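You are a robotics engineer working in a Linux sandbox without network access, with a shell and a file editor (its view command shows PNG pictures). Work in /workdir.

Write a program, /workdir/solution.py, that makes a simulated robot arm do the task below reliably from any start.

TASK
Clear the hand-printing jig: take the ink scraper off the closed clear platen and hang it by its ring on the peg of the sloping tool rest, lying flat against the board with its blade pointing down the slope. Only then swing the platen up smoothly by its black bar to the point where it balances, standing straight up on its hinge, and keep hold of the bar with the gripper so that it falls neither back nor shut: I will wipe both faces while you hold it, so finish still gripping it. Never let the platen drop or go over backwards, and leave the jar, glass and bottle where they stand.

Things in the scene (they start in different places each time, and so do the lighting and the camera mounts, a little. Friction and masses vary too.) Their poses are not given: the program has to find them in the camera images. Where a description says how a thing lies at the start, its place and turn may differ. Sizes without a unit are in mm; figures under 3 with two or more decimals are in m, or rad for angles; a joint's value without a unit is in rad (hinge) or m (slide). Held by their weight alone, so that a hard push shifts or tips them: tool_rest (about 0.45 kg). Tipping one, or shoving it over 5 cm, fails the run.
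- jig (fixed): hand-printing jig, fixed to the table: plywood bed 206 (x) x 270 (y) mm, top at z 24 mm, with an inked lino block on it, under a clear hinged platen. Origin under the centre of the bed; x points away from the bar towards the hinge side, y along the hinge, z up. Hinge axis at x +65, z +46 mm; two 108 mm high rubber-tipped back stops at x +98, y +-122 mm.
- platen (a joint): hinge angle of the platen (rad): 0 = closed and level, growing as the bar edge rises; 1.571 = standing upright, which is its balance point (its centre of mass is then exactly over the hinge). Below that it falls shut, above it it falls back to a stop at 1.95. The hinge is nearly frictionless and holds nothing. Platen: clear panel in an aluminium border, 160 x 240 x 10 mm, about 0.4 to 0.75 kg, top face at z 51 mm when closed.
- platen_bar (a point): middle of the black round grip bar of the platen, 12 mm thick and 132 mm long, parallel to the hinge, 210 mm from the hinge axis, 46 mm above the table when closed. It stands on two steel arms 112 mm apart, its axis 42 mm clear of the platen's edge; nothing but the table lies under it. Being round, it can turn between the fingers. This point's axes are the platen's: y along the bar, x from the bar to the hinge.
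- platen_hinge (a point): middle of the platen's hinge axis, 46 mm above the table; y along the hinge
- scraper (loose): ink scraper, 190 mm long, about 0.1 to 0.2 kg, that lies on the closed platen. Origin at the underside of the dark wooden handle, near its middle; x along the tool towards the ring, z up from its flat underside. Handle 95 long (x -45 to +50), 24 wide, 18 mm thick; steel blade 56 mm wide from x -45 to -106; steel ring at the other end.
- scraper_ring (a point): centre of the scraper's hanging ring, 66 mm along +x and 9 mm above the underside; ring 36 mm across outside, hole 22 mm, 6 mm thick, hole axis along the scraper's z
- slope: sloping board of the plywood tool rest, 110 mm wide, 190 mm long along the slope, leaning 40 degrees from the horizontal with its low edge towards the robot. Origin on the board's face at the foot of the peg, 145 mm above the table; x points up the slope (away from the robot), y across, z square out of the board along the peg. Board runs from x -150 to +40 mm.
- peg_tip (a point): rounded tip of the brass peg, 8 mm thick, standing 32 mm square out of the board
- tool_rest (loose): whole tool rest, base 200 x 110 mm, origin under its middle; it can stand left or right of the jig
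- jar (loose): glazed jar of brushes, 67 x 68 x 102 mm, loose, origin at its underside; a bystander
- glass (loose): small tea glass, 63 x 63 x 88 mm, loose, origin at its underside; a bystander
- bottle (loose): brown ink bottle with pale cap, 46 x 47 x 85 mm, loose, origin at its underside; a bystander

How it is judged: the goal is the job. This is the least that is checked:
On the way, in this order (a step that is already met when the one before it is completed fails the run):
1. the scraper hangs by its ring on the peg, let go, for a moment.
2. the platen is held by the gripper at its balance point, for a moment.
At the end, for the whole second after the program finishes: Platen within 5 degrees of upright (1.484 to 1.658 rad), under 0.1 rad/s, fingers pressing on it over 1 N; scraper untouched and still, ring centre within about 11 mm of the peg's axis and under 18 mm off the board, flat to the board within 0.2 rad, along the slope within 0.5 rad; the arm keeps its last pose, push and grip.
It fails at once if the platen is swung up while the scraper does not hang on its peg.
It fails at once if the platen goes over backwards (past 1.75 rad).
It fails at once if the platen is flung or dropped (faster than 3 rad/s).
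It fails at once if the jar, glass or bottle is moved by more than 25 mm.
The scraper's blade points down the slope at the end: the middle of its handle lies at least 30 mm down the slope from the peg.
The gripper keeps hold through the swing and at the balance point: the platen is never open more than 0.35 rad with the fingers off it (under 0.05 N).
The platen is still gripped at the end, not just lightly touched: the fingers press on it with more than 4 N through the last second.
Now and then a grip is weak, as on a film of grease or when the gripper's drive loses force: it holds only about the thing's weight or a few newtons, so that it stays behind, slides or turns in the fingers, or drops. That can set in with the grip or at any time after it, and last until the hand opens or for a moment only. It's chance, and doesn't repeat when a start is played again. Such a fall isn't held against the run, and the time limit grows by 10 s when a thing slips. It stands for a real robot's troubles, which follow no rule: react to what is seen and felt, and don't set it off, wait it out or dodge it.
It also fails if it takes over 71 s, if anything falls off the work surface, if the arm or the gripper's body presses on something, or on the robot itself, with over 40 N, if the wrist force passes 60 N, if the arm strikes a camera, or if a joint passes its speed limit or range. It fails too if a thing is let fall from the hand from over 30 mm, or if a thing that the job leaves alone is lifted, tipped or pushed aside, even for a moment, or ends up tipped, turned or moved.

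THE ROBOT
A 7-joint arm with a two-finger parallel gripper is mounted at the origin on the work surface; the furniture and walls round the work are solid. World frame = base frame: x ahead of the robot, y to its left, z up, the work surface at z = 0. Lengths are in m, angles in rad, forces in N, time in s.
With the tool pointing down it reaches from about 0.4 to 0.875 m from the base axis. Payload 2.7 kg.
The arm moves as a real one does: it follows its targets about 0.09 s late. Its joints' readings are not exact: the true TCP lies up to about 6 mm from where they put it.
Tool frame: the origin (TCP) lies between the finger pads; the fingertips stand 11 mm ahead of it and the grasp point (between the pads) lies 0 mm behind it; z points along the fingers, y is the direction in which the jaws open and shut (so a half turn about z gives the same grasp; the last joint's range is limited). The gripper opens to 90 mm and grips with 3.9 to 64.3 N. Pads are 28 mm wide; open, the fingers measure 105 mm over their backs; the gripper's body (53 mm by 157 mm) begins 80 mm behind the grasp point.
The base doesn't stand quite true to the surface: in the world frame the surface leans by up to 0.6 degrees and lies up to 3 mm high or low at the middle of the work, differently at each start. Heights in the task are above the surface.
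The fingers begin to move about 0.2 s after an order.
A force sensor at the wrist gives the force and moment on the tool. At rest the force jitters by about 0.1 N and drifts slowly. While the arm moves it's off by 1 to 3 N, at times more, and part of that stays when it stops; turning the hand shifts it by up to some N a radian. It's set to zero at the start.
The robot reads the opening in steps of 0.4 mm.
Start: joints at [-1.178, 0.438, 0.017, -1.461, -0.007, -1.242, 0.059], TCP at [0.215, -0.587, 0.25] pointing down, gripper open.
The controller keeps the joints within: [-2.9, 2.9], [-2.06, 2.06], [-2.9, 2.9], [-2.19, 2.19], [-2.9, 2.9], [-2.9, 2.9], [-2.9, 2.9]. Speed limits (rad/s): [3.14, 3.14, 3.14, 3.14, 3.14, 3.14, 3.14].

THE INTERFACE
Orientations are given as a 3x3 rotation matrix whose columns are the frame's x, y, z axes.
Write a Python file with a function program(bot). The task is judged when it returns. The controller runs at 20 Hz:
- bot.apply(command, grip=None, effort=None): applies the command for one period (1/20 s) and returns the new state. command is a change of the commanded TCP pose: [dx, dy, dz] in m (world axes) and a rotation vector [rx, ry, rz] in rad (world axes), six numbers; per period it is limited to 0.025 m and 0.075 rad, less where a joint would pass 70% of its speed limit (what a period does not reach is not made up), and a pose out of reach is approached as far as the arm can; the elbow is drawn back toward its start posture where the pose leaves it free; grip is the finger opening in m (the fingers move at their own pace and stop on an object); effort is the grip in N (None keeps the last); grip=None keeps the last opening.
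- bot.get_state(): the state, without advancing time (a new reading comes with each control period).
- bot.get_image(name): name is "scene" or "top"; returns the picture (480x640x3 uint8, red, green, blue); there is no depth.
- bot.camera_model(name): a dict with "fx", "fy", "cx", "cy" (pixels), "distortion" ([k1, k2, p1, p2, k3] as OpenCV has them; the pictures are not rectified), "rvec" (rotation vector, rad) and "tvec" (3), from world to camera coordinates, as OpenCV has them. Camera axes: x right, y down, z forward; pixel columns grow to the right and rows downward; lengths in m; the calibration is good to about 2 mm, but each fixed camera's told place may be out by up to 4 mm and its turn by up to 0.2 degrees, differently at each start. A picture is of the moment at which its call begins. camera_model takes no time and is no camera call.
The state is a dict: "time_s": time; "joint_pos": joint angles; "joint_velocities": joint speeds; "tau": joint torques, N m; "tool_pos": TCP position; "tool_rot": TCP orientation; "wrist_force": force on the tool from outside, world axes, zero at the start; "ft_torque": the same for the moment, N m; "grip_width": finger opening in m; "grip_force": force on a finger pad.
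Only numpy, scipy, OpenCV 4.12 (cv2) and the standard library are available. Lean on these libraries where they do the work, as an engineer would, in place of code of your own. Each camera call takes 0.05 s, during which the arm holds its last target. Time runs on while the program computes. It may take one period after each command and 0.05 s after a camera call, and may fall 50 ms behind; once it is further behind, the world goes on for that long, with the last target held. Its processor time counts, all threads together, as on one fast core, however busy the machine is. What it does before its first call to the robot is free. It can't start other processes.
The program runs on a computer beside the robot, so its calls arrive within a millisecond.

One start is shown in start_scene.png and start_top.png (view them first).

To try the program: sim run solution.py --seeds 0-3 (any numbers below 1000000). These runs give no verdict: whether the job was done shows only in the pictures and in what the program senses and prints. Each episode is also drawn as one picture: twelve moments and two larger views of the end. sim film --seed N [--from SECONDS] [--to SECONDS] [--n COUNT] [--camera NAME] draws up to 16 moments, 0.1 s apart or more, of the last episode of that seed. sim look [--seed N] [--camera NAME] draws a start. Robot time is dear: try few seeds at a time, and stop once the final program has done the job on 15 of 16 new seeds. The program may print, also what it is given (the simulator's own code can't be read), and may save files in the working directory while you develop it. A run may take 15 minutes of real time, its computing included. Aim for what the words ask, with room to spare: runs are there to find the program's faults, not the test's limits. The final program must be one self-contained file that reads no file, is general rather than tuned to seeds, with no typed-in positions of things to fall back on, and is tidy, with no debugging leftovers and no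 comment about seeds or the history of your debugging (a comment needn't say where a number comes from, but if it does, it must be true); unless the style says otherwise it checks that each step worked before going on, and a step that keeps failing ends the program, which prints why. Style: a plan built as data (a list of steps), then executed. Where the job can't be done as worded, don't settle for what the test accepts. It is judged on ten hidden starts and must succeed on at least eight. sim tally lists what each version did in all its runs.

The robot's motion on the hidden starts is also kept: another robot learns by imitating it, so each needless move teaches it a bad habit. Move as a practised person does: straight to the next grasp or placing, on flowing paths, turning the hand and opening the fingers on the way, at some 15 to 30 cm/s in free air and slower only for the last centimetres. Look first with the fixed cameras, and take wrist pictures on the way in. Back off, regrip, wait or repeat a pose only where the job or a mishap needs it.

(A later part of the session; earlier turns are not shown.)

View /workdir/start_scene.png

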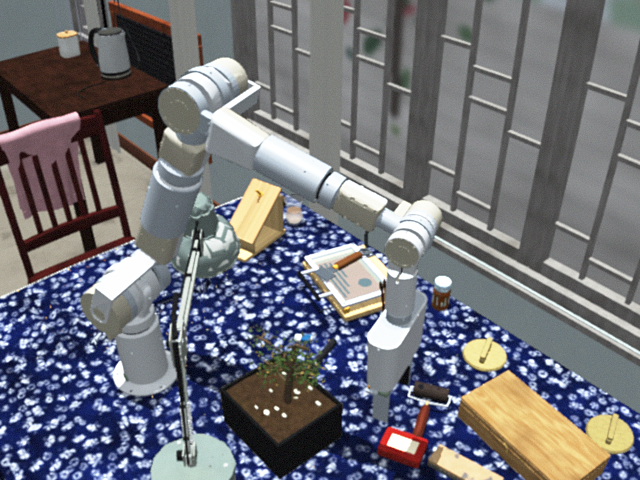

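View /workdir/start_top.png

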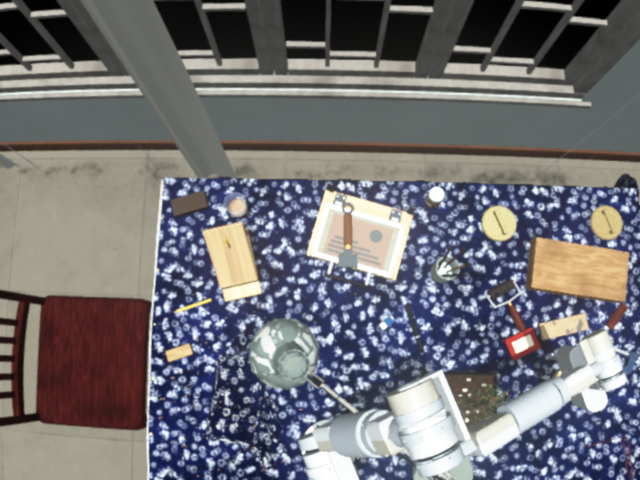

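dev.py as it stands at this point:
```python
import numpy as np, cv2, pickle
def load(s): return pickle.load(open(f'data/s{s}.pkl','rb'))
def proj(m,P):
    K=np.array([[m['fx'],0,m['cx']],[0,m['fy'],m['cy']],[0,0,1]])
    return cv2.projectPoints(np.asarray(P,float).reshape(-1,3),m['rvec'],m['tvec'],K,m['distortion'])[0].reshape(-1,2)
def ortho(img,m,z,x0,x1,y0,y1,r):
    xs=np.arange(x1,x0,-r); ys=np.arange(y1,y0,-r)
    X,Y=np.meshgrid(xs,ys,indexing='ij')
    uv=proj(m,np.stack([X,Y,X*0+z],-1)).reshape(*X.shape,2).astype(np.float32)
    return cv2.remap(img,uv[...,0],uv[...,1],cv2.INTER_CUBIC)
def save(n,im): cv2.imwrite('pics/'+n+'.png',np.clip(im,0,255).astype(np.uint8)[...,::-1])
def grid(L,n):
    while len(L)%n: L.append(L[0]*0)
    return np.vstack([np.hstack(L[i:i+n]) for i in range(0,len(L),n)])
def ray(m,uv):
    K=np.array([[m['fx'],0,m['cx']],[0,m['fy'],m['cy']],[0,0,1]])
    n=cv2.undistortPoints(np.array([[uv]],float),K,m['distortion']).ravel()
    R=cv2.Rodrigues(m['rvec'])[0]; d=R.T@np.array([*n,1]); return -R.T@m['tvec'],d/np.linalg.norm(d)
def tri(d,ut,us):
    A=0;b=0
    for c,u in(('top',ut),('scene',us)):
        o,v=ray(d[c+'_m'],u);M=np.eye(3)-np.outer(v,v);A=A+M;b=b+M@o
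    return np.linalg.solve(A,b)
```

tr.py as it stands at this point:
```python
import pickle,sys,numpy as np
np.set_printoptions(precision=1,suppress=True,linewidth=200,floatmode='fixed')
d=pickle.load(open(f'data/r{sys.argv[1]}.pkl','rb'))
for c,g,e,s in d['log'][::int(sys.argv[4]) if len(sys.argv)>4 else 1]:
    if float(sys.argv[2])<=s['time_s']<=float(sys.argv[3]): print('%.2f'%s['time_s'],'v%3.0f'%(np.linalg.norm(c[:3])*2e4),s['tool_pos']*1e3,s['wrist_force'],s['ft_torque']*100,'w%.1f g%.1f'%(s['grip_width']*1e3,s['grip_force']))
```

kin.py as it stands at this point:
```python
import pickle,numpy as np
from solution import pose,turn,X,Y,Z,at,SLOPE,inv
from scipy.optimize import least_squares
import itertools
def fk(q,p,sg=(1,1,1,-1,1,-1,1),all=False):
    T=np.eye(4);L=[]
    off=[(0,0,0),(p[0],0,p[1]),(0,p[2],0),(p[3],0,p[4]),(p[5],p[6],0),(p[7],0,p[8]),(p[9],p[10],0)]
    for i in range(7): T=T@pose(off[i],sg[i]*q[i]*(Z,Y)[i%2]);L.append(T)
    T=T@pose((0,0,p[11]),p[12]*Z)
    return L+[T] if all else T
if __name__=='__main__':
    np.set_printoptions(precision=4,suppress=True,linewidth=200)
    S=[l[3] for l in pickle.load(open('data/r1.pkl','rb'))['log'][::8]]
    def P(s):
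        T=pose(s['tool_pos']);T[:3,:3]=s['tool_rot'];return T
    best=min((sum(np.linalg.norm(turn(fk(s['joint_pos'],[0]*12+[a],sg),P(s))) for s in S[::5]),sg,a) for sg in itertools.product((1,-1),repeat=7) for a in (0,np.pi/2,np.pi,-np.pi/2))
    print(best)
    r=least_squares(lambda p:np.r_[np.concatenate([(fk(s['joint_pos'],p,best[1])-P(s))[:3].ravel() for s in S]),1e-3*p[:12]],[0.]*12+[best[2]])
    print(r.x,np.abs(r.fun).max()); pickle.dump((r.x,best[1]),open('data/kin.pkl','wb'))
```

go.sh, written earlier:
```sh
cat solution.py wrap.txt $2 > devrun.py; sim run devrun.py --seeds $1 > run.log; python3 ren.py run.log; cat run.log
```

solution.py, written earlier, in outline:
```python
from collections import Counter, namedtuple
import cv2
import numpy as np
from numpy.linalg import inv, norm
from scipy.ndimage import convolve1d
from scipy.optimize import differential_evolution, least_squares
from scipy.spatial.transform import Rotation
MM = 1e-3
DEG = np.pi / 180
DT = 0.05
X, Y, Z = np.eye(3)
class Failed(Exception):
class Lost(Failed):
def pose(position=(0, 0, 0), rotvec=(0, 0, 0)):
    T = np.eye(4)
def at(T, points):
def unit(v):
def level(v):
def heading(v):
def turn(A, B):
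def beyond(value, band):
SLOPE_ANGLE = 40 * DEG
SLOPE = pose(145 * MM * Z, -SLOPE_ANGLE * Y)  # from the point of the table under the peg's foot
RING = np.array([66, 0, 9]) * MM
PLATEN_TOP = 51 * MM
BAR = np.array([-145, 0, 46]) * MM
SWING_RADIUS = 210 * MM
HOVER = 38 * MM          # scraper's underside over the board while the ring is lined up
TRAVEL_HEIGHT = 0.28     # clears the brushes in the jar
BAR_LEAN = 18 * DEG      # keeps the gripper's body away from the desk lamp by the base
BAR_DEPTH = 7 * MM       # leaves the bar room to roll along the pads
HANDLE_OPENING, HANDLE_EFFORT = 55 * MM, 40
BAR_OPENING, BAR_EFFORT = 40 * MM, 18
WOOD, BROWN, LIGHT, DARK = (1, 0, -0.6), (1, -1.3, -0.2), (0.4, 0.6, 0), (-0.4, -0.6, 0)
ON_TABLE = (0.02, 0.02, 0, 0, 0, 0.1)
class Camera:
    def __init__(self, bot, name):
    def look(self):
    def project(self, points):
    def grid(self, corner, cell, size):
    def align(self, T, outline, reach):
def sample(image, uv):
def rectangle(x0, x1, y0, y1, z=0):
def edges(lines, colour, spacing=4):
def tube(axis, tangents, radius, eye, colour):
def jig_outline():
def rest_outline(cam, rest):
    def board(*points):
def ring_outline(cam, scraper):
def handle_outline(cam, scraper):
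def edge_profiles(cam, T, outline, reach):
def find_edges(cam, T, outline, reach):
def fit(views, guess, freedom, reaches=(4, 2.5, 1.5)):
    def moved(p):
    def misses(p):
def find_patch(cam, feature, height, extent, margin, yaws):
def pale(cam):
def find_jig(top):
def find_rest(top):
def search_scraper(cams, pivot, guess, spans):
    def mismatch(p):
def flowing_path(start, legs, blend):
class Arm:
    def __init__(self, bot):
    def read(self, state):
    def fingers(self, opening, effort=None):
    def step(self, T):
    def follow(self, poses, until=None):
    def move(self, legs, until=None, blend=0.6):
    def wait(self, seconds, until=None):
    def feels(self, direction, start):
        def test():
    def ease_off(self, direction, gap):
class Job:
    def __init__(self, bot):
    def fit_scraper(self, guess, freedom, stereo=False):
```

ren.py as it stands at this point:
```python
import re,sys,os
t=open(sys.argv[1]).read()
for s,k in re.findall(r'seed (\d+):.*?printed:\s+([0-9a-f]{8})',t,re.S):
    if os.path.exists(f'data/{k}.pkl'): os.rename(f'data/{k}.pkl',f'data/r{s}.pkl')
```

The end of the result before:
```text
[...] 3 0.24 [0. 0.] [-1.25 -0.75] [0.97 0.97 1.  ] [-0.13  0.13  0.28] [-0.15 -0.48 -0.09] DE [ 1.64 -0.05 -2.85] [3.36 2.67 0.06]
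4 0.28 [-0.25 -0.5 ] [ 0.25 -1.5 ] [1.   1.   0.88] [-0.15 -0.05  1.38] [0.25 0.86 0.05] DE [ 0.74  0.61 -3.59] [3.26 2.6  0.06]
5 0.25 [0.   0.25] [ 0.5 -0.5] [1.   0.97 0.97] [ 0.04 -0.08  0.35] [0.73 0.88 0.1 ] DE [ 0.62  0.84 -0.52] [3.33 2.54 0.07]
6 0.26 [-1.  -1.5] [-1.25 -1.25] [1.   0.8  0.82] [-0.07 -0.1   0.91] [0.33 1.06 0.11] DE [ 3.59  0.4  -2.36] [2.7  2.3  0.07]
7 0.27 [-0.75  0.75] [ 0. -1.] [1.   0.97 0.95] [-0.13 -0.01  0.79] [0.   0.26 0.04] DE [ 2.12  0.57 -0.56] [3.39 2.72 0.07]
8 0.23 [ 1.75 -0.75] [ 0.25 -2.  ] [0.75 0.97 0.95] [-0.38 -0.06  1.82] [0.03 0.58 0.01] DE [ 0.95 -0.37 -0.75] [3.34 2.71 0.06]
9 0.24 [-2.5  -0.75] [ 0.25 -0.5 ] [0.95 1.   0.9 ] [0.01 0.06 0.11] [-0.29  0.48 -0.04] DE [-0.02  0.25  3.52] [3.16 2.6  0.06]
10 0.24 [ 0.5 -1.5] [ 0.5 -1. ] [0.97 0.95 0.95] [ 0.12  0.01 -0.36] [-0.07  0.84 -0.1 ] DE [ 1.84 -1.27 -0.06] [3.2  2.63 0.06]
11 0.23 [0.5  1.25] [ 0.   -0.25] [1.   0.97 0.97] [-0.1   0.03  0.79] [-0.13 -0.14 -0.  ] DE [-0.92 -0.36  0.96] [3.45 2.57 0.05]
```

```bash
cd /workdir; wc -l solution.py; bash go.sh 0-2; bash go.sh 22
```

```text
678 solution.py
seed 0: ran (24.08 s, 0.28 s of it while the program computed)
  peaks (forces smoothed over 0.04 s; joint_speed as a share of its limit): {'wrist_N': 16.03, 'joint_speed': 0.16}
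  printed:
    8ed8ef49
    carry scraper: the scraper stayed behind
    The scraper hangs on its peg and the platen is held upright.
    [[87 97]] | survey@0.0 F0 | grasp@5.3 F13 rise -1.3 | carry@5.9 F2 | grasp@8.4 F12 rise -1.3 | carry@11.9 F8 | [[67  7  0] [-0.6  4.  47.4] [0.  0.1 0.3]] | [[65  7  0] [-2.4  3.4 44. ] [0.  1.8 0.4]] | line@11.9 F0 | [[100   7] [-0.1  0.1  9. ] [-0. -0.  2.]] | thread@13.8 F8 ring [-1.1 -0.5  9.1] | release@14.1 F6 | reach@18.5 F5 | [[100  92] [-6.6 -0.9  9. ] [ 0.   0.  -0.4]] | confirm@18.5 F0 | grip@19.1 F18 hinge [-5. -0. -0.] | swing@22.3 F23 | hold@22.7 F0 give [-3.5 -2.5] F [-0.7 -2.2  5.1] g 18
    WEAK [5.2 5.5 5.5 5.6 5.6 5.7 5.7 5.8]
seed 1: ran (20.18 s, 0.23 s of it while the program computed)
  peaks (forces smoothed over 0.04 s; joint_speed as a share of its limit): {'wrist_N': 12.68, 'joint_speed': 0.22}
  printed:
    49682355
    The scraper hangs on its peg and the platen is held upright.
    [[100  97]] | survey@0.0 F0 | grasp@4.9 F14 rise -4.6 | carry@8.2 F4 | [[100  37  42] [ 0.5  7.5 47.3] [-0.1  0.4  0.4]] | line@8.2 F0 | [[95 37] [-2.6 -0.2  9. ] [-0.   0.   0.1]] | thread@10.3 F3 ring [-1.3 -0.3  7.3] | release@10.6 F3 | reach@14.6 F4 | [[95 87] [-7.6 -0.4  9. ] [ 0.   0.  -0.2]] | confirm@14.6 F0 | grip@15.2 F5 hinge [-0.5  0.  -4.7] | swing@18.4 F11 | hold@18.8 F5 give [-9.4  0. ] F [-1.5 -3.2  7.6] g 18
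seed 2: ran (20.4 s, 0.2 s of it while the program computed)
  peaks (forces smoothed over 0.04 s; joint_speed as a share of its limit): {'wrist_N': 20.25, 'joint_speed': 0.25}
  printed:
    91c45584
    The scraper hangs on its peg and the platen is held upright.
    [[ 95 100]] | survey@0.0 F0 | grasp@5.2 F16 rise -4.8 | carry@8.3 F15 | [[82 25 30] [ 0.8  4.1 46.5] [-0.2 -0.5  0.5]] | line@8.3 F0 | [[87  5] [-0.8 -1.9  9. ] [ 0.   0.  -1.4]] | thread@10.3 F4 ring [-1.1 -0.3  7.2] | release@10.7 F2 | reach@14.8 F4 | [[75 85] [-6.7 -1.   9. ] [-0.   0.  -1.3]] | confirm@14.8 F0 | grip@15.4 F22 hinge [-6.1 -0.  -3.1] | swing@18.6 F26 | hold@19.0 F1 give [-2.9 -3.5] F [-1.2 -0.6  5. ] g 18
seed 0 drawn, picture: /workdir/pics/film_17_0.png
seed 1 drawn, picture: /workdir/pics/film_17_1.png
seed 2 drawn, picture: /workdir/pics/film_17_2.png
3 run
seed 22: ran (19.34 s, 0.29 s of it while the program computed)
  peaks (forces smoothed over 0.04 s; joint_speed as a share of its limit): {'wrist_N': 18.65, 'joint_speed': 0.4}
  printed:
    c22ab6b1
    The scraper hangs on its peg and the platen is held upright.
    [[ 97 100]] | survey@0.0 F0 | grasp@4.8 F8 rise -5.2 | carry@8.2 F5 | [[95 52  2] [ 3.6  0.8 48.5] [ 0.1  0.1 -0.7]] | [[15 77  2] [23.  -3.8 89.1] [  0.5 -25.1  -2. ]] | line@8.2 F0 | [[100  37] [-7.  -1.3  9. ] [ 0.   0.  -0.8]] | thread@9.5 F9 ring [-1.9 -1.7 14.7] | release@9.8 F4 | reach@13.7 F3 | [[85 32] [-8.2  0.5  9. ] [ 0.  -0.   0.9]] | confirm@13.7 F0 | grip@14.3 F5 hinge [-2.5 -0.  -4.7] | swing@17.5 F18 | hold@17.9 F6 give [-10.2   0. ] F [-0.3  0.4 10.6] g 18
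    WEAK [4.8 6.3 6.3 6.4]
seed 22 drawn, picture: /workdir/pics/film_18_22.png
1 run
```

```bash
cd /workdir; cat > ov.py <<'E'
import sys
from dev import *; from solution import *
class B:
    def __init__(s,d): s.d=d
    def camera_model(s,n): return s.d[n+'_m']
L=[]
for s in sys.argv[1:]:
    d=pickle.load(open(f'data/r{s}.pkl','rb'))
    for cur,n,T,f,K in d['fits']:
        if cur=='survey': continue
        for name in ('top','scene')[:len(f)-1]:
            im=[i for i in d['im'][:n] if i[0]==name][-1][2]
            c=Camera(B(d),name)
            if name=='scene': c.K=K
            u,v=c.project(at(T,(.02,0,0))).astype(int)
            o=cv2.resize(im[v-40:v+40,u-40:u+40],None,fx=4,fy=4,interpolation=cv2.INTER_CUBIC)
            for p in c.project(at(T,np.vstack([ring_outline(c,T),handle_outline(c,T)])[:,:3])):
                x,y=np.round((p-(u-40,v-40)+.5)*4-.5).astype(int)
                if 0<=x<320 and 0<=y<320: o[y,x]=(0,255,0)
            cv2.putText(o,f'{s} {cur}',(3,14),0,.5,(255,0,0),2); L.append(o)
save('a',grid(L,6))
E
python3 ov.py 0 1 2 22; python3 tr.py 0 4.8 6.3; echo; python3 tr.py 22 6.1 6.7; echo; python3 tr.py 22 8.9 10;echo; python3 tr.py 2 14.9 19 2; echo;  python3 tr.py 22 14.1 18 3
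```

View /workdir/pics/a.png

View /workdir/pics/film_18_22.png

```text
4.81 v  0 [603.6 105.3  65.6] [-1.6 -1.9  7.1] [11.3  1.1  2.7] w55.1 g3.1
4.86 v  0 [603.5 105.3  65.7] [-0.9 -1.6  4.4] [ 14.6 -32.8  -0.2] w55.1 g1.8
4.91 v  0 [603.4 105.2  65.8] [-0.9 -1.7  2.4] [ 12.9 -43.2   1.3] w55.1 g0.8
4.96 v  0 [603.1 105.5  65.9] [-3.1 -1.2  1.3] [ 18.9 -14.1  -1.0] w52.4 g0.2
5.01 v  0 [603.0 105.5  66.1] [-2.9 -2.0  0.6] [  6.5 -20.1   3.4] w47.7 g0.0
5.06 v  0 [603.3 105.4  66.4] [-3.0 -2.1  0.5] [  6.0 -21.3   4.2] w41.9 g0.0
5.11 v  0 [603.7 105.3  66.8] [-3.3 -2.1  0.6] [  6.8 -20.4   3.8] w36.1 g0.0
5.16 v  0 [604.0 105.4  67.0] [-3.3 -2.2  0.5] [  6.9 -20.5   4.4] w30.3 g0.0
5.21 v  0 [604.2 105.3  67.0] [-2.9 -2.3  0.8] [  2.5 -21.4   5.6] w24.1 g0.1
5.26 v  0 [604.3 105.3  67.0] [-3.6 -2.4  1.7] [ 0.1 -3.2  6.1] w23.7 g40.0
5.31 v  1 [604.3 105.3  67.0] [-3.4 -2.3  1.0] [ 2.6 -9.8  5.1] w23.7 g40.0
5.36 v  4 [604.4 105.4  67.0] [-3.2 -2.1  0.6] [  4.9 -20.3   4.6] w23.7 g40.0
5.41 v 11 [604.4 105.5  67.1] [-3.9 -1.7  1.1] [ 7.0 -9.7  1.6] w23.7 g40.0
5.46 v 21 [604.5 105.6  67.3] [-3.5 -2.4  0.1] [  6.7 -21.2   4.7] w24.1 g7.6
5.51 v 35 [604.7 105.7  67.6] [-3.4 -2.4  0.5] [  5.1 -18.1   4.7] w24.1 g4.8
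5.56 v 52 [605.1 105.9  68.0] [-3.1 -2.2  0.7] [  4.3 -18.5   4.9] w24.1 g4.5
5.61 v 72 [605.3 106.0  68.6] [-2.6 -1.9  0.3] [  5.6 -27.3   6.1] w24.1 g4.5
5.66 v 93 [604.6 105.8  70.1] [-2.5 -1.9 -0.4] [  5.9 -29.5   6.2] w24.1 g4.5
5.71 v115 [604.0 105.5  73.3] [-2.5 -2.9 -0.1] [  7.9 -27.0   4.7] w24.1 g4.5
5.76 v136 [603.6 105.2  78.5] [-2.8 -2.3 -0.2] [ 14.8 -23.7   0.6] w23.7 g4.5
5.81 v157 [603.6 104.5  85.3] [-2.4 -1.9  0.3] [ 10.1 -21.7   3.3] w17.8 g0.0
5.86 v174 [604.3 103.4  93.8] [-3.0 -2.4 -0.0] [  9.3 -21.3   2.9] w7.0 g0.0
5.91 v  0 [605.7 102.0 103.5] [-2.3 -2.6  2.3] [  4.7 -15.6   2.9] w2.3 g0.0
5.96 v  0 [606.9 100.4 110.8] [-2.2 -2.2  3.0] [ -0.4 -13.5   5.6] w0.8 g0.0
6.01 v  0 [607.3  99.9 113.7] [-2.8 -1.7  2.1] [  2.2 -16.1   4.9] w0.4 g0.0
6.06 v  0 [606.9 100.0 113.8] [-2.5 -1.7  0.5] [  6.2 -21.1   3.8] w0.4 g0.0
6.11 v  0 [606.0 100.2 113.5] [-2.8 -1.6  0.9] [  6.3 -17.6   2.9] w3.1 g0.0
6.16 v  0 [605.3 100.3 113.3] [-3.1 -1.6  0.8] [  6.2 -18.2   2.9] w7.8 g0.0
6.21 v  0 [604.8 100.3 113.2] [-3.0 -1.9  0.6] [  6.9 -18.8   3.0] w13.6 g0.0
6.26 v  0 [604.6 100.3 113.2] [-3.0 -1.9  0.5] [  6.0 -18.9   3.1] w19.4 g0.0

6.11 v250 [525.4  -8.5 189.4] [-1.1 -0.3 -1.1] [  5.0 -24.5  -2.1] w23.7 g39.9
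6.16 v250 [519.5   2.5 190.5] [ 0.5  0.3 -1.0] [  5.6 -22.0  -2.0] w23.7 g39.9
6.21 v250 [513.6  13.7 191.6] [ 0.6 -0.9 -1.5] [  6.0 -19.5  -3.0] w23.7 g39.9
6.26 v250 [507.7  24.8 192.7] [ 1.1  0.3 -0.4] [  5.4 -16.9  -2.4] w24.1 g19.4
6.31 v250 [501.9  35.9 193.7] [ 0.8 -0.9  0.7] [  5.3 -13.8  -2.0] w24.1 g13.5
6.36 v250 [496.1  47.0 194.9] [-0.6 -0.7 -1.5] [  5.0 -11.4  -2.4] w23.7 g12.9
6.41 v250 [490.2  58.1 195.9] [-0.7 -0.9 -1.4] [ 5.0 -9.6 -2.1] w23.3 g40.0
6.46 v250 [484.4  69.2 197.0] [-0.2 -0.1 -0.8] [ 1.5 -9.0 -2.9] w23.3 g40.0
6.51 v250 [478.4  80.7 198.0] [-0.1  1.1 -1.6] [ 1.4 -5.8 -2.6] w23.3 g40.0
6.56 v250 [472.2  92.6 199.0] [ 0.4  0.5 -1.2] [ 1.4 -4.2 -3.0] w23.3 g40.0
6.61 v250 [466.1 104.2 200.0] [ 0.9 -1.1 -0.4] [ 7.4  0.2 -2.9] w23.3 g40.0
6.66 v250 [460.3 114.8 201.1] [ 0.7 -0.9 -0.5] [ 4.5  2.1 -1.6] w23.3 g40.0

8.94 v 32 [359.6 271.7 128.1] [ 1.0 -0.2 -1.3] [ 6.8 26.1 -1.9] w23.3 g40.0
8.99 v 34 [360.5 271.3 126.8] [ 1.1 -0.5 -1.5] [ 5.9 25.5 -2.1] w23.3 g40.0
9.04 v 38 [361.5 270.9 125.5] [ 0.2 -0.2 -1.6] [ 5.9 26.4 -1.6] w23.3 g40.0
9.09 v 41 [362.5 270.5 124.0] [ 0.8 -0.5 -1.0] [ 6.8 26.0 -1.6] w23.3 g40.0
9.14 v 44 [363.6 270.0 122.4] [ 0.5  0.2 -0.9] [ 6.9 25.2 -1.8] w23.3 g40.0
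9.19 v 45 [364.8 269.6 120.6] [ 0.5  0.8 -0.8] [ 6.5 25.0 -1.6] w23.3 g40.0
9.24 v 44 [366.0 269.1 118.7] [ 0.9  0.5 -1.1] [ 6.0 25.3 -2.3] w23.3 g40.0
9.29 v 42 [367.2 268.6 116.8] [ 0.7 -0.0 -1.4] [ 6.0 25.7 -2.3] w23.3 g40.0
9.34 v 36 [368.3 268.2 114.9] [ 0.7 -0.6 -1.3] [ 6.8 25.1 -1.8] w23.3 g40.0
9.39 v 28 [369.3 267.8 113.2] [ 0.9 -0.6 -1.0] [ 5.3 23.4 -2.1] w23.3 g40.0
9.44 v 20 [370.0 267.6 111.9] [-2.8  0.3  6.9] [ 2.9 63.1 -7.8] w23.3 g40.0
9.49 v 57 [370.6 268.0 111.3] [-0.2  0.2  2.7] [ 0.6 43.5 -6.2] w23.3 g40.0
9.59 v  0 [370.0 269.1 111.5] [ 0.5 -0.4 -0.9] [ 8.9 24.8 -1.2] w23.3 g40.0
9.64 v  0 [369.8 269.5 111.6] [ 0.7 -0.3 -1.2] [ 8.1 26.8 -1.0] w23.3 g40.0
9.69 v  0 [369.8 269.9 111.8] [ 0.4  0.0 -1.2] [ 7.0 26.4 -1.9] w23.3 g40.0
9.74 v  0 [369.9 270.0 112.1] [ 0.4 -0.4 -1.2] [ 6.1 26.1 -2.3] w23.3 g40.0
9.79 v  0 [370.1 270.2 112.3] [ 0.5 -0.5  0.2] [ 4.9 17.7 -2.0] w26.0 g0.0
9.84 v  0 [370.3 270.3 112.6] [ 0.6 -0.4  0.4] [ 4.8 17.3 -2.5] w30.7 g0.0
9.89 v  1 [370.4 270.4 112.8] [ 0.6 -0.2  0.3] [ 4.1 17.2 -2.3] w36.1 g0.0
9.94 v  4 [370.4 270.4 112.9] [ 0.6 -0.3  0.1] [ 4.7 18.4 -1.5] w38.8 g0.0
9.99 v 11 [370.3 270.4 113.1] [ 1.1 -0.3  0.1] [ 6.3 16.3 -1.2] w39.6 g0.0

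14.95 v  0 [453.9   3.4  35.1] [-0.9  0.6  0.2] [  0.9 -26.9   0.7] w40.0 g0.0
15.05 v  0 [453.1   3.4  34.9] [-0.8  0.7  0.3] [  1.7 -25.9   1.5] w40.0 g0.0
15.15 v  0 [452.5   3.3  34.7] [-1.0  0.9  0.3] [  0.9 -26.5   1.2] w32.6 g0.0
15.25 v  0 [453.6   3.4  35.0] [-1.3  0.9 -0.0] [  0.2 -26.3   0.3] w21.0 g0.0
15.35 v 25 [450.2   3.3  36.0] [-13.8   1.7  14.4] [ 11.6 315.3  -8.7] w11.6 g18.0
15.45 v  8 [450.2   3.2  36.0] [-5.9  1.0 13.1] [  3.5 166.0  -7.2] w11.6 g18.0
15.55 v 23 [450.2   3.2  36.0] [-4.2  0.5  5.3] [-9.0 84.9 -3.1] w11.6 g18.0
15.65 v 41 [450.2   3.2  36.6] [-1.5 -0.0 -3.8] [-20.6 -11.2   1.1] w11.6 g18.0
15.75 v 57 [450.4   3.2  40.5] [-4.4 -0.3 -3.4] [-31.4  41.1   5.4] w11.6 g18.0
15.85 v 71 [450.8   3.2  47.0] [-3.3 -0.4 -2.9] [-32.0  16.1   5.2] w11.6 g18.0
15.95 v 85 [451.5   3.1  55.3] [ 1.0 -1.3 -3.3] [-37.5 -34.8   6.0] w11.6 g18.0
16.05 v 98 [452.5   3.1  64.0] [ 5.4 -1.4 -4.1] [ -41.0 -151.5    4.3] w11.6 g18.0
16.15 v109 [454.1   3.1  73.6] [ 4.5 -2.1 -5.1] [ -47.5 -145.0    4.7] w11.6 g18.0
16.25 v118 [456.3   3.0  84.1] [ 4.1 -2.0 -4.5] [ -48.5 -124.6    5.3] w11.6 g18.0
16.35 v127 [459.4   3.0  95.1] [ 4.3 -2.0 -3.9] [ -50.9 -108.2    4.5] w11.6 g18.0
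16.45 v134 [463.5   3.0 107.0] [ 2.6 -2.4 -5.6] [-60.5 -95.7   6.8] w11.6 g18.0
16.55 v140 [468.8   3.1 119.5] [ 1.4 -3.7 -5.0] [-70.2 -60.7   8.4] w11.6 g18.0
16.65 v145 [475.0   3.1 132.0] [-1.3 -3.7 -3.9] [-80.0 -15.1  12.1] w11.6 g18.0
16.75 v148 [482.1   3.2 144.6] [-4.9 -4.4 -1.7] [-89.7  29.3  13.7] w11.6 g18.0
16.85 v151 [490.3   3.3 157.0] [-4.1 -4.2 -0.8] [-91.9  60.0  12.8] w11.6 g18.0
16.95 v153 [499.4   3.3 169.1] [-3.7 -3.8  0.1] [-88.6  77.3  11.5] w11.6 g18.0
17.05 v153 [509.3   3.5 180.5] [-5.1 -3.4  0.9] [-95.0  94.5  10.9] w11.6 g18.0
17.15 v152 [520.1   3.6 191.4] [-7.0 -4.6  1.0] [-108.8  109.7   14.4] w11.6 g18.0
17.25 v150 [532.6   3.8 202.4] [-2.1 -6.5 -2.6] [-164.2   28.8   21.4] w11.6 g18.0
17.35 v147 [547.0   4.1 213.2] [  2.8  -8.1 -10.0] [-216.9  -93.2   25.5] w11.6 g18.0
17.45 v142 [559.3   4.3 221.1] [ 0.5 -9.1 -7.2] [-209.7  -23.6   19.8] w11.6 g18.0
17.55 v136 [571.0   4.4 227.5] [-3.0 -8.1  1.2] [-190.4   66.5   13.0] w11.6 g18.0
17.65 v129 [583.6   4.6 233.5] [-4.2 -7.1  3.1] [-152.1   79.2    7.5] w11.6 g18.0
17.75 v121 [595.8   4.8 238.4] [-4.6 -4.7  1.5] [-100.7   79.8    3.0] w11.6 g18.0
17.85 v112 [607.5   5.0 242.3] [-5.3  0.1  7.7] [-28.7 103.7  -0.9] w11.6 g18.0
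17.95 v102 [619.2   5.2 244.7] [-3.7 -0.4  5.8] [-22.7  75.6  -5.2] w11.6 g18.0
18.05 v 90 [629.3   5.4 246.2] [-3.0 -0.3  6.4] [-11.3  67.9  -7.2] w11.6 g18.0
18.15 v 77 [638.7   5.5 247.2] [-2.3 -0.3  4.7] [-19.7  55.4  -9.7] w11.6 g18.0
18.25 v 63 [646.5   5.7 247.7] [-2.2  0.8  6.0] [ -6.6  50.5 -11.1] w11.6 g18.0
18.35 v 48 [653.1   5.8 247.9] [-1.5 -0.1  5.7] [-11.6  42.1 -12.6] w11.6 g18.0
18.45 v 32 [657.9   5.9 247.9] [-1.9  1.1  4.8] [ -4.4  39.9 -12.2] w11.6 g18.0
18.55 v 14 [661.2   5.9 247.8] [-1.9  1.0  5.0] [ -5.3  35.0 -12.2] w11.6 g18.0
18.65 v  0 [662.8   6.0 247.8] [-1.8  0.3  5.3] [-12.8  34.3 -11.3] w11.6 g18.0
18.75 v  0 [663.1   6.0 247.8] [-2.0 -0.0  5.2] [-14.7  37.8 -12.2] w11.6 g18.0
18.85 v  0 [663.1   6.0 247.8] [-2.0  0.0  5.1] [-15.3  38.2 -11.8] w11.6 g18.0
18.95 v  0 [663.2   6.0 247.8] [-2.0  0.3  5.1] [-15.4  39.1 -12.1] w11.6 g18.0

14.14 v  0 [ 431.8 -118.5   33.4] [-0.3  0.3  0.5] [ -1.4 -25.4  -0.4] w27.2 g0.0
14.29 v  0 [ 431.0 -118.5   34.5] [-2.1  1.3  4.7] [ 10.1  37.5 -23.3] w11.6 g17.9
14.44 v 14 [ 431.0 -118.4   34.9] [-0.1 -0.2 -3.6] [-19.5 -36.8 -15.7] w11.6 g18.0
14.59 v 40 [ 431.1 -118.4   37.5] [-2.9  0.8 -4.2] [ -3.3  23.3 -19.6] w11.6 g18.0
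14.74 v 64 [ 431.5 -118.4   44.2] [-3.2  1.0 -4.1] [ -2.5  17.7 -21.1] w11.6 g18.0
14.89 v 85 [ 432.5 -118.5   54.8] [-3.0  0.7 -4.4] [  0.3   4.9 -20.6] w11.6 g18.0
15.04 v103 [ 434.4 -118.5   67.7] [ 2.8  0.6 -5.3] [-13.8 -88.2 -18.2] w11.6 g18.0
15.19 v118 [ 437.5 -118.7   82.5] [ 7.0 -0.5 -5.5] [ -32.0 -156.5  -14.8] w11.6 g18.0
15.34 v130 [ 442.5 -118.9   99.3] [ 3.7  0.3 -5.6] [ -27.3 -117.5  -16.3] w11.6 g18.0
15.49 v139 [ 449.9 -119.3  117.5] [ 2.4 -0.3 -5.3] [-19.3 -76.3 -15.3] w11.6 g18.0
15.64 v146 [ 459.9 -119.9  136.2] [ 0.1  0.4 -4.1] [ -3.4 -23.5 -15.3] w11.6 g18.0
15.79 v150 [ 472.6 -120.7  154.6] [-1.5  1.2 -2.7] [  6.9   5.7 -13.3] w11.3 g18.1
15.94 v152 [ 487.9 -121.6  172.2] [-1.3  1.0 -2.5] [  9.0   8.2 -16.1] w11.3 g18.2
16.09 v151 [ 505.3 -122.7  187.9] [ 0.4  0.5 -4.1] [  0.8 -27.9 -16.9] w10.9 g18.5
16.24 v147 [ 525.2 -123.9  202.8] [  7.7  -3.1 -16.2] [ -38.7 -174.1  -12.2] w10.9 g18.9
16.39 v140 [ 544.1 -125.1  214.0] [  3.7  -0.7 -12.5] [-23.1 -81.8 -15.2] w10.9 g18.7
16.54 v128 [ 561.6 -126.2  221.7] [-2.9  2.7  1.7] [ 30.6  72.1 -17.1] w10.9 g18.0
16.69 v117 [ 580.4 -127.4  227.7] [-4.1  3.7  6.2] [ 40.1  91.4 -16.6] w10.9 g18.0
16.84 v103 [ 597.2 -128.5  231.6] [-2.6  2.2  5.3] [ 29.5  70.7 -16.5] w10.9 g18.0
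16.99 v 87 [ 612.2 -129.4  233.8] [-2.5  0.8  4.3] [ 24.9  56.8 -15.4] w10.9 g18.0
17.14 v 68 [ 624.6 -130.2  234.9] [-1.6  1.4  4.5] [ 18.0  46.2 -15.9] w10.9 g18.0
17.29 v 47 [ 633.8 -130.8  235.2] [-1.7  0.6  4.5] [ 12.5  39.5 -15.1] w10.9 g18.0
17.44 v 22 [ 639.8 -131.2  235.2] [-1.7  0.7  4.2] [  5.9  35.6 -14.0] w10.9 g18.0
17.59 v  0 [ 642.2 -131.3  235.1] [-1.2  0.2  4.8] [ -0.5  33.3 -15.3] w10.9 g18.0
17.74 v  0 [ 642.6 -131.3  235.1] [-1.0  0.3  7.4] [  3.0  33.5 -14.3] w10.9 g18.0
17.89 v  0 [ 642.9 -131.4  235.1] [-1.5  0.8 11.0] [  8.8  34.1 -14.5] w10.9 g18.0
```

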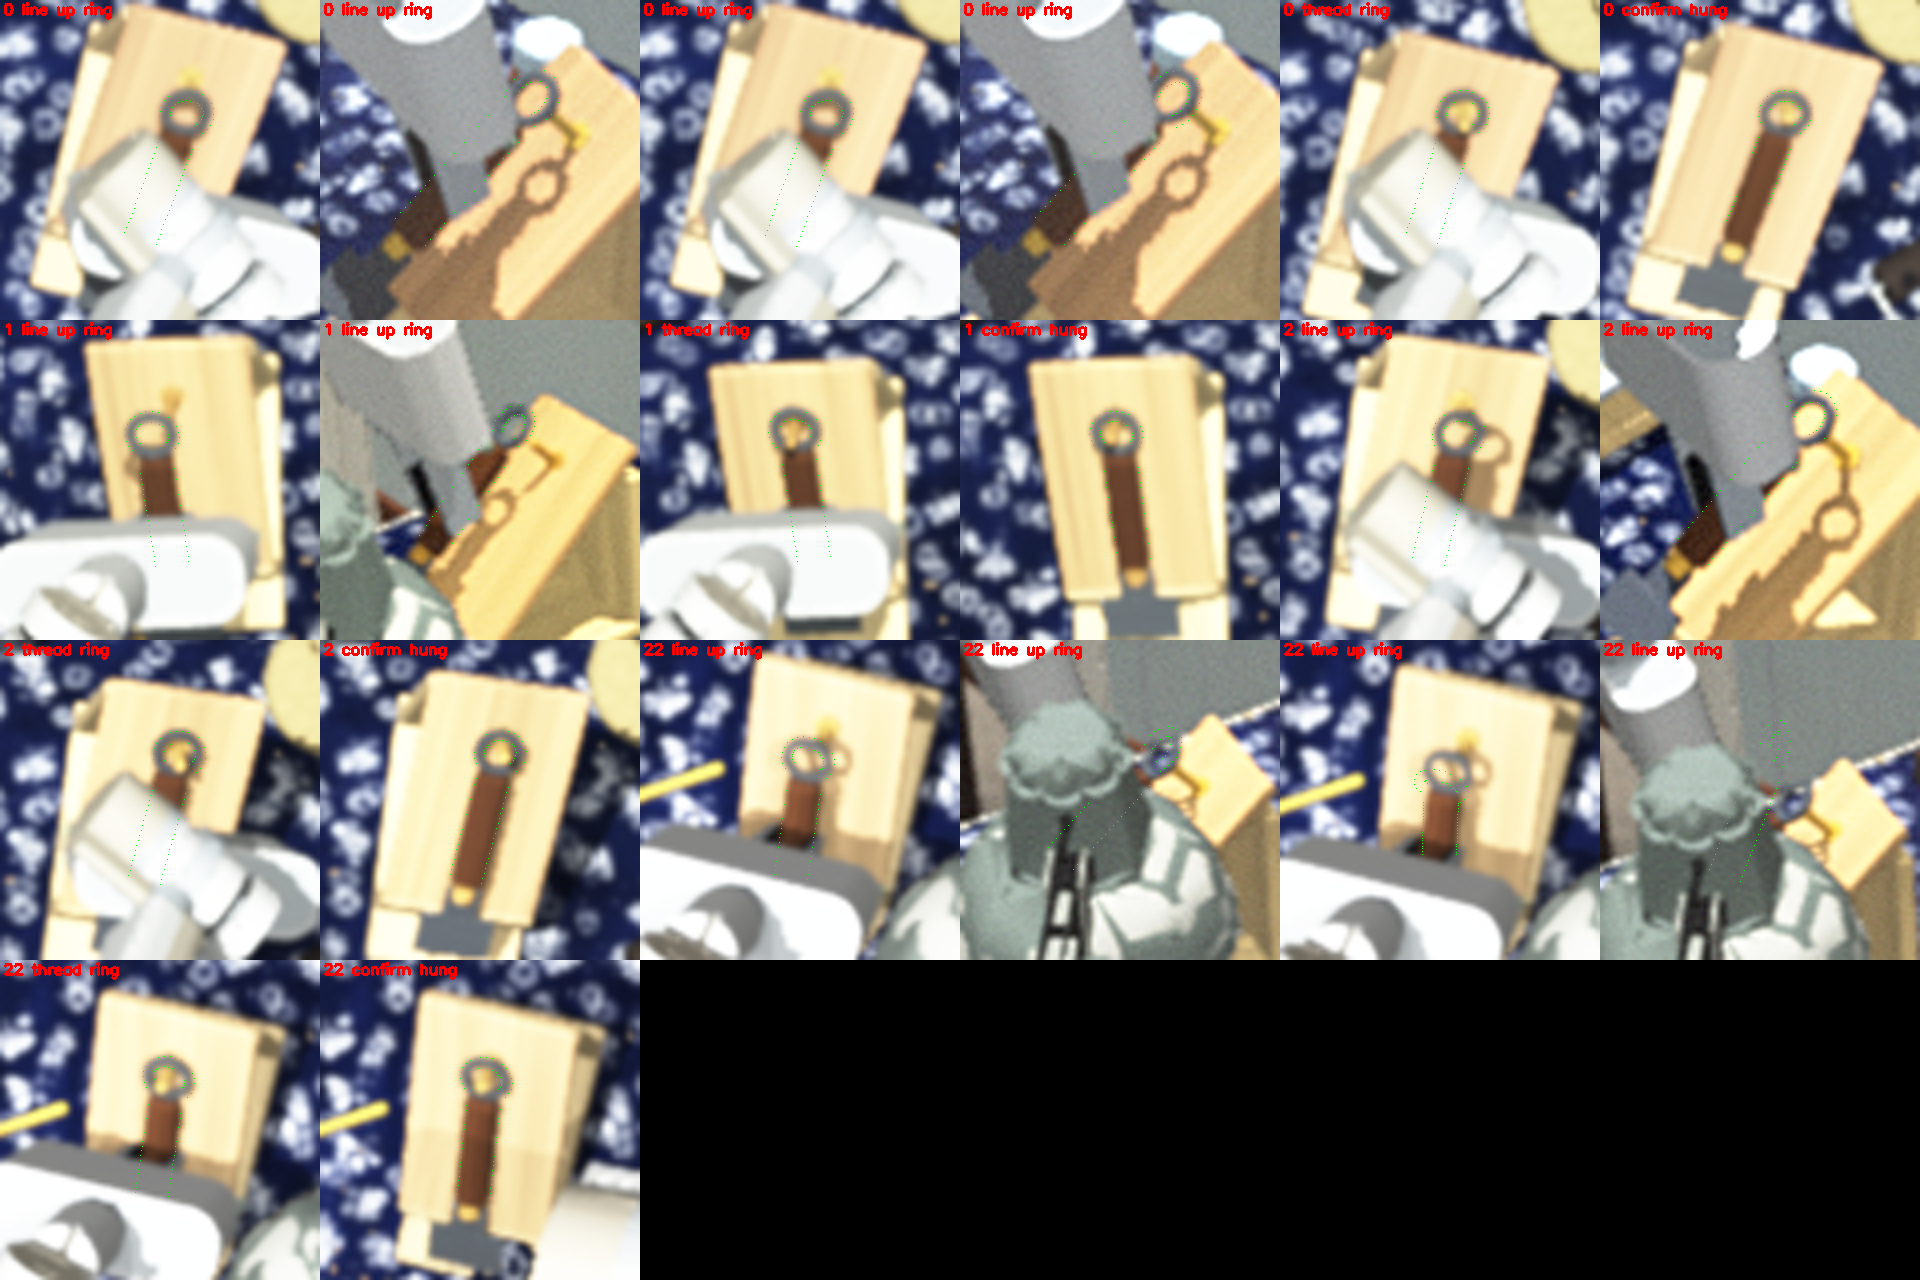

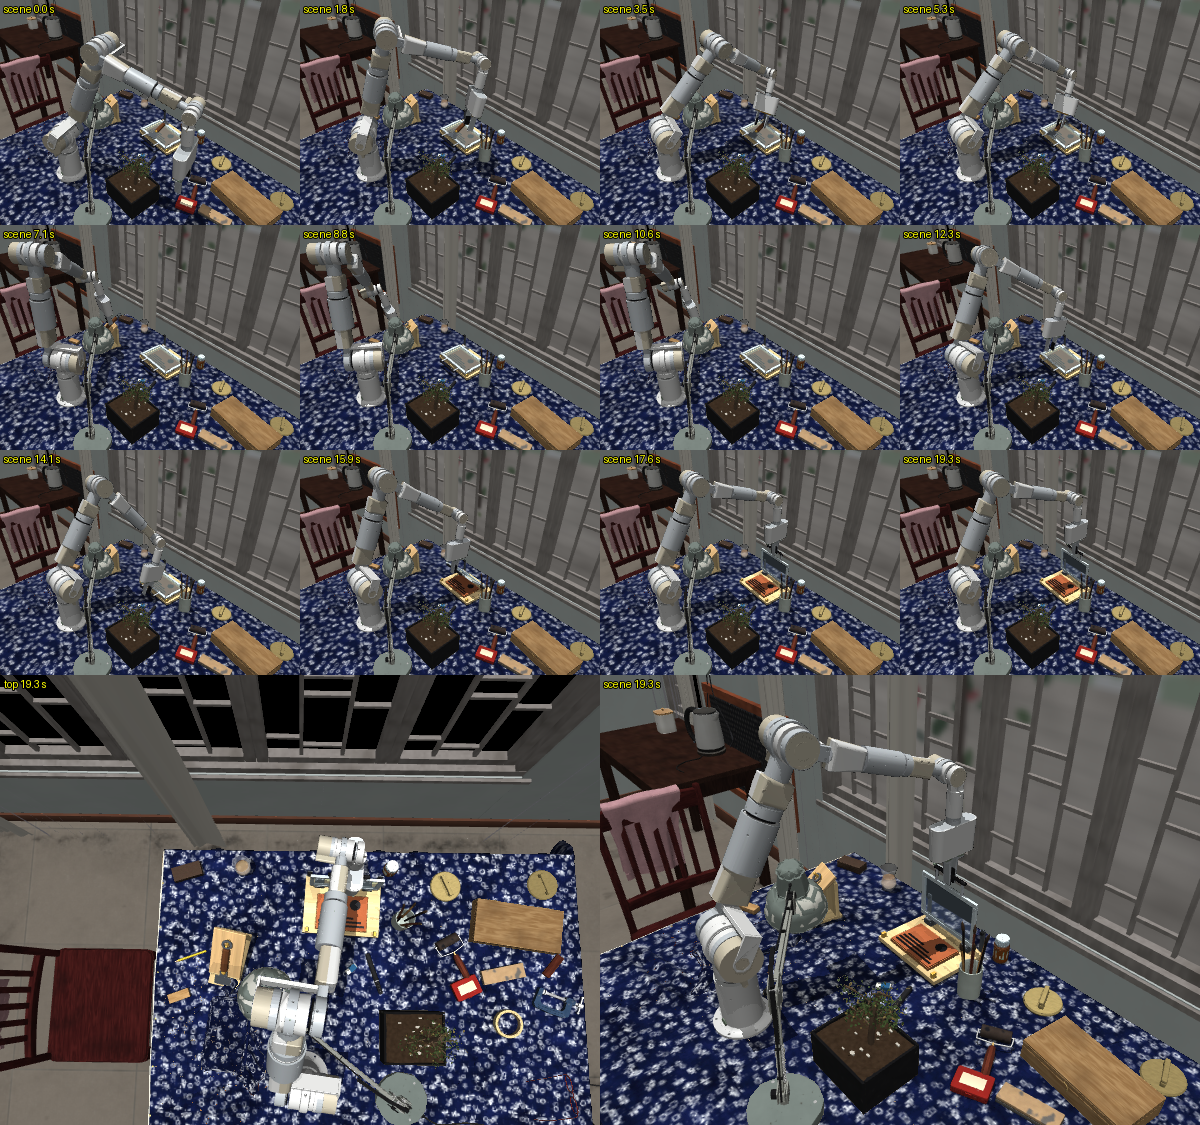

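```bash
cd /workdir; python3 tr.py 2 5.0 8.3 2; cat > clr.py <<'E'
from kin import *
import sys
p,sg=pickle.load(open('data/kin.pkl','rb'))
def lamp(P):
    a,b=np.array([.262,.11,.22]),np.array([.25,.092,.315])
    t=np.clip((P-a)@(b-a)/((b-a)@(b-a)),0,1)
    return np.minimum(np.linalg.norm(P-(.272,.125,.16),axis=1)-.093,np.linalg.norm(P-a-t[:,None]*(b-a),axis=1)-.042)
def clear(q):
    L=fk(q,p,sg,True);T=L[-1]
    body=at(T,[(0,y,z) for y in np.linspace(-.052,.052,5) for z in np.linspace(-.2,-.08,7)])
    upper=at(L[2],[(0,0,z) for z in np.linspace(0,.5,26)])
    wrist=at(L[5],[(0,y,0) for y in np.linspace(-.05,.05,5)])
    blade=at(T,[(x,y,z) for x,z in((-.09,.055),(-.1,.035)) for y in(-.028,.028)])
    return np.array([lamp(body).min()-.0265,lamp(upper).min()-.055,lamp(wrist).min()-.045,lamp(blade).min()])*1e3
if __name__=='__main__':
  np.set_printoptions(precision=2,suppress=True,linewidth=200)
  for s in sys.argv[1:]:
    d=pickle.load(open(f'data/r{s}.pkl','rb'));S=[l[3] for l in d['log'][::2]]
    Q=np.array([x['joint_pos'] for x in S]);C=np.array([clear(q) for q in Q])
    C[[not(.02<x['grip_width']<.025 and x['grip_force']>1) for x in S],3]=999
    print(s,'rest',d['marks'][0][2]['rest'][:2,3],'body/upper/wrist/blade',C.min(0).round(),'at',np.array([S[i]['time_s'] for i in C.argmin(0)]),'j4 %.2f j6 %.2f j7 %.2f'%(Q[:,3].min(),Q[:,5].max(),abs(Q[:,6]).max()))
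E
python3 clr.py 0 1 2 22; python3 -c "
from dev import *
d=load(3)
for z in (.1,.18,.2,.22,.24): print(z,(proj(d['scene_m'],[.54,.29,z])[0]-(170,150))*2+(0,480))"
```

```text
5.05 v  0 [590.7  28.1  61.8] [ 1.9  2.5 10.8] [ 80.2  -3.4 -22.1] w36.1 g5.5
5.15 v  0 [590.4  28.1  61.8] [ 1.6  2.4 11.5] [ 79.7   8.7 -20.9] w24.4 g5.8
5.25 v  1 [590.3  28.1  61.8] [2.8 3.0 8.7] [ 72.0 -29.1 -25.6] w23.7 g39.6
5.35 v 11 [590.3  28.1  61.9] [3.0 2.9 7.0] [ 63.6 -45.4 -25.3] w23.7 g39.9
5.45 v 35 [590.3  28.0  61.9] [2.1 2.6 4.5] [ 52.5 -42.2 -20.4] w23.7 g39.9
5.55 v 72 [588.6  26.8  62.8] [-0.5  0.5 -2.2] [-19.7 -44.0   0.1] w23.7 g40.0
5.65 v115 [587.4  25.3  68.3] [-0.2  0.8 -3.7] [-21.6 -46.9   0.1] w23.7 g40.0
5.75 v157 [588.8  24.0  81.3] [ 1.0  0.1 -2.9] [-18.9 -47.8  -1.6] w23.7 g40.0
5.85 v189 [591.5  21.4  99.7] [-0.7 -0.5 -2.5] [-18.2 -40.5  -0.0] w23.7 g40.0
5.95 v208 [593.0  17.6 120.7] [ 0.1  0.3 -2.9] [-15.9 -44.0  -2.0] w23.7 g40.0
6.05 v205 [589.7  12.0 141.2] [-1.5  1.2 -0.4] [-12.1 -30.3  -0.5] w23.7 g40.0
6.15 v195 [587.8   3.5 159.6] [-0.1  1.7 -1.9] [-12.3 -29.2  -0.2] w23.7 g40.0
6.25 v207 [585.6  -7.1 174.1] [-0.2  0.3 -1.0] [ -1.3 -24.3  -2.2] w23.7 g40.0
6.35 v232 [582.7 -24.1 183.4] [-0.0  3.5 -1.4] [ -3.1 -19.6  -1.5] w23.7 g40.0
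6.45 v247 [579.1 -46.2 188.2] [ 1.3  0.9 -0.7] [ -5.0 -14.5  -1.2] w23.7 g40.0
6.55 v250 [575.1 -70.7 190.8] [ 1.4  0.6 -2.4] [-5.8 -9.5 -1.1] w23.7 g40.0
6.65 v250 [571.1 -95.5 192.8] [-0.6 -0.5 -3.8] [-5.1 -3.2 -0.3] w23.7 g40.0
6.75 v250 [ 567.3 -120.3  194.9] [ 1.7  1.5 -2.0] [-2.3  1.9  0.4] w23.7 g40.0
6.85 v250 [ 563.3 -145.9  197.3] [ 1.0  0.8 -1.1] [-0.2  7.0 -0.1] w23.7 g40.0
6.95 v250 [ 559.2 -171.8  199.6] [ 0.5  0.6 -1.4] [-1.3 13.2 -0.9] w23.7 g40.0
7.05 v249 [ 555.3 -196.3  201.8] [ 0.1  1.8 -1.8] [ 2.6 18.5 -0.2] w23.7 g40.0
7.15 v235 [ 551.4 -220.7  203.9] [ 1.8  0.3 -0.8] [ 2.1 24.2 -0.5] w23.7 g40.0
7.25 v202 [ 547.2 -244.0  205.0] [-0.5 -0.3 -0.6] [ 1.3 28.6 -1.4] w23.7 g40.0
7.35 v167 [ 542.8 -264.2  203.4] [-1.5  0.4 -1.5] [-0.4 32.5 -1.4] w23.7 g40.0
7.45 v150 [ 538.2 -279.8  199.9] [ 0.1 -0.5 -1.6] [ 1.3 37.0 -2.3] w23.7 g40.0
7.55 v149 [ 533.7 -291.3  194.0] [ 0.5  0.1 -0.8] [ 2.6 36.1 -1.6] w23.7 g40.0
7.65 v148 [ 528.9 -299.6  183.4] [-0.2 -0.0 -1.3] [ 6.0 37.1  0.1] w23.7 g40.0
7.75 v135 [ 523.6 -307.7  170.8] [ 0.2  0.5 -2.5] [ 5.9 34.7  0.5] w23.7 g40.0
7.85 v103 [ 516.9 -315.6  157.0] [-1.4 -0.9 -2.4] [ 4.5 39.8 -1.0] w23.7 g40.0
7.95 v 61 [ 511.1 -322.1  145.9] [-1.1 -0.1 -2.4] [ 3.2 41.6 -1.7] w23.7 g40.0
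8.05 v 25 [ 507.7 -326.3  139.4] [-0.3  0.6 -1.8] [ 3.5 41.4 -1.2] w23.7 g40.0
8.15 v  5 [ 506.6 -328.0  136.8] [-0.1  0.2 -1.7] [ 4.6 38.8 -1.2] w23.7 g40.0
8.25 v  0 [ 506.7 -328.1  136.3] [-0.2  0.7 -1.7] [ 7.2 36.4 -0.0] w23.7 g40.0
0 rest [ 0.56 -0.37] body/upper/wrist/blade [ 66.  41. 193. 129.] at [19.73  4.66 18.83  9.36] j4 -1.89 j6 -0.58 j7 1.51
1 rest [0.57 0.32] body/upper/wrist/blade [ 88.  39. 204.  72.] at [12.23  5.28  9.18  6.78] j4 -1.94 j6 -0.60 j7 1.53
2 rest [ 0.6  -0.34] body/upper/wrist/blade [ 77.  46. 188. 139.] at [16.05  5.55 15.15  6.05] j4 -1.90 j6 -0.59 j7 1.51
22 rest [0.44 0.26] body/upper/wrist/blade [  3.  42. 141. -25.] at [9.44 5.06 9.44 6.86] j4 -2.17 j6 -0.62 j7 1.47
0.1 [180.84188163 602.50013189]
0.18 [179.5677567  555.82627458]
0.2 [179.24858614 543.83170441]
0.22 [178.9293362 531.7043203]
0.24 [178.61010393 519.4429778 ]
```

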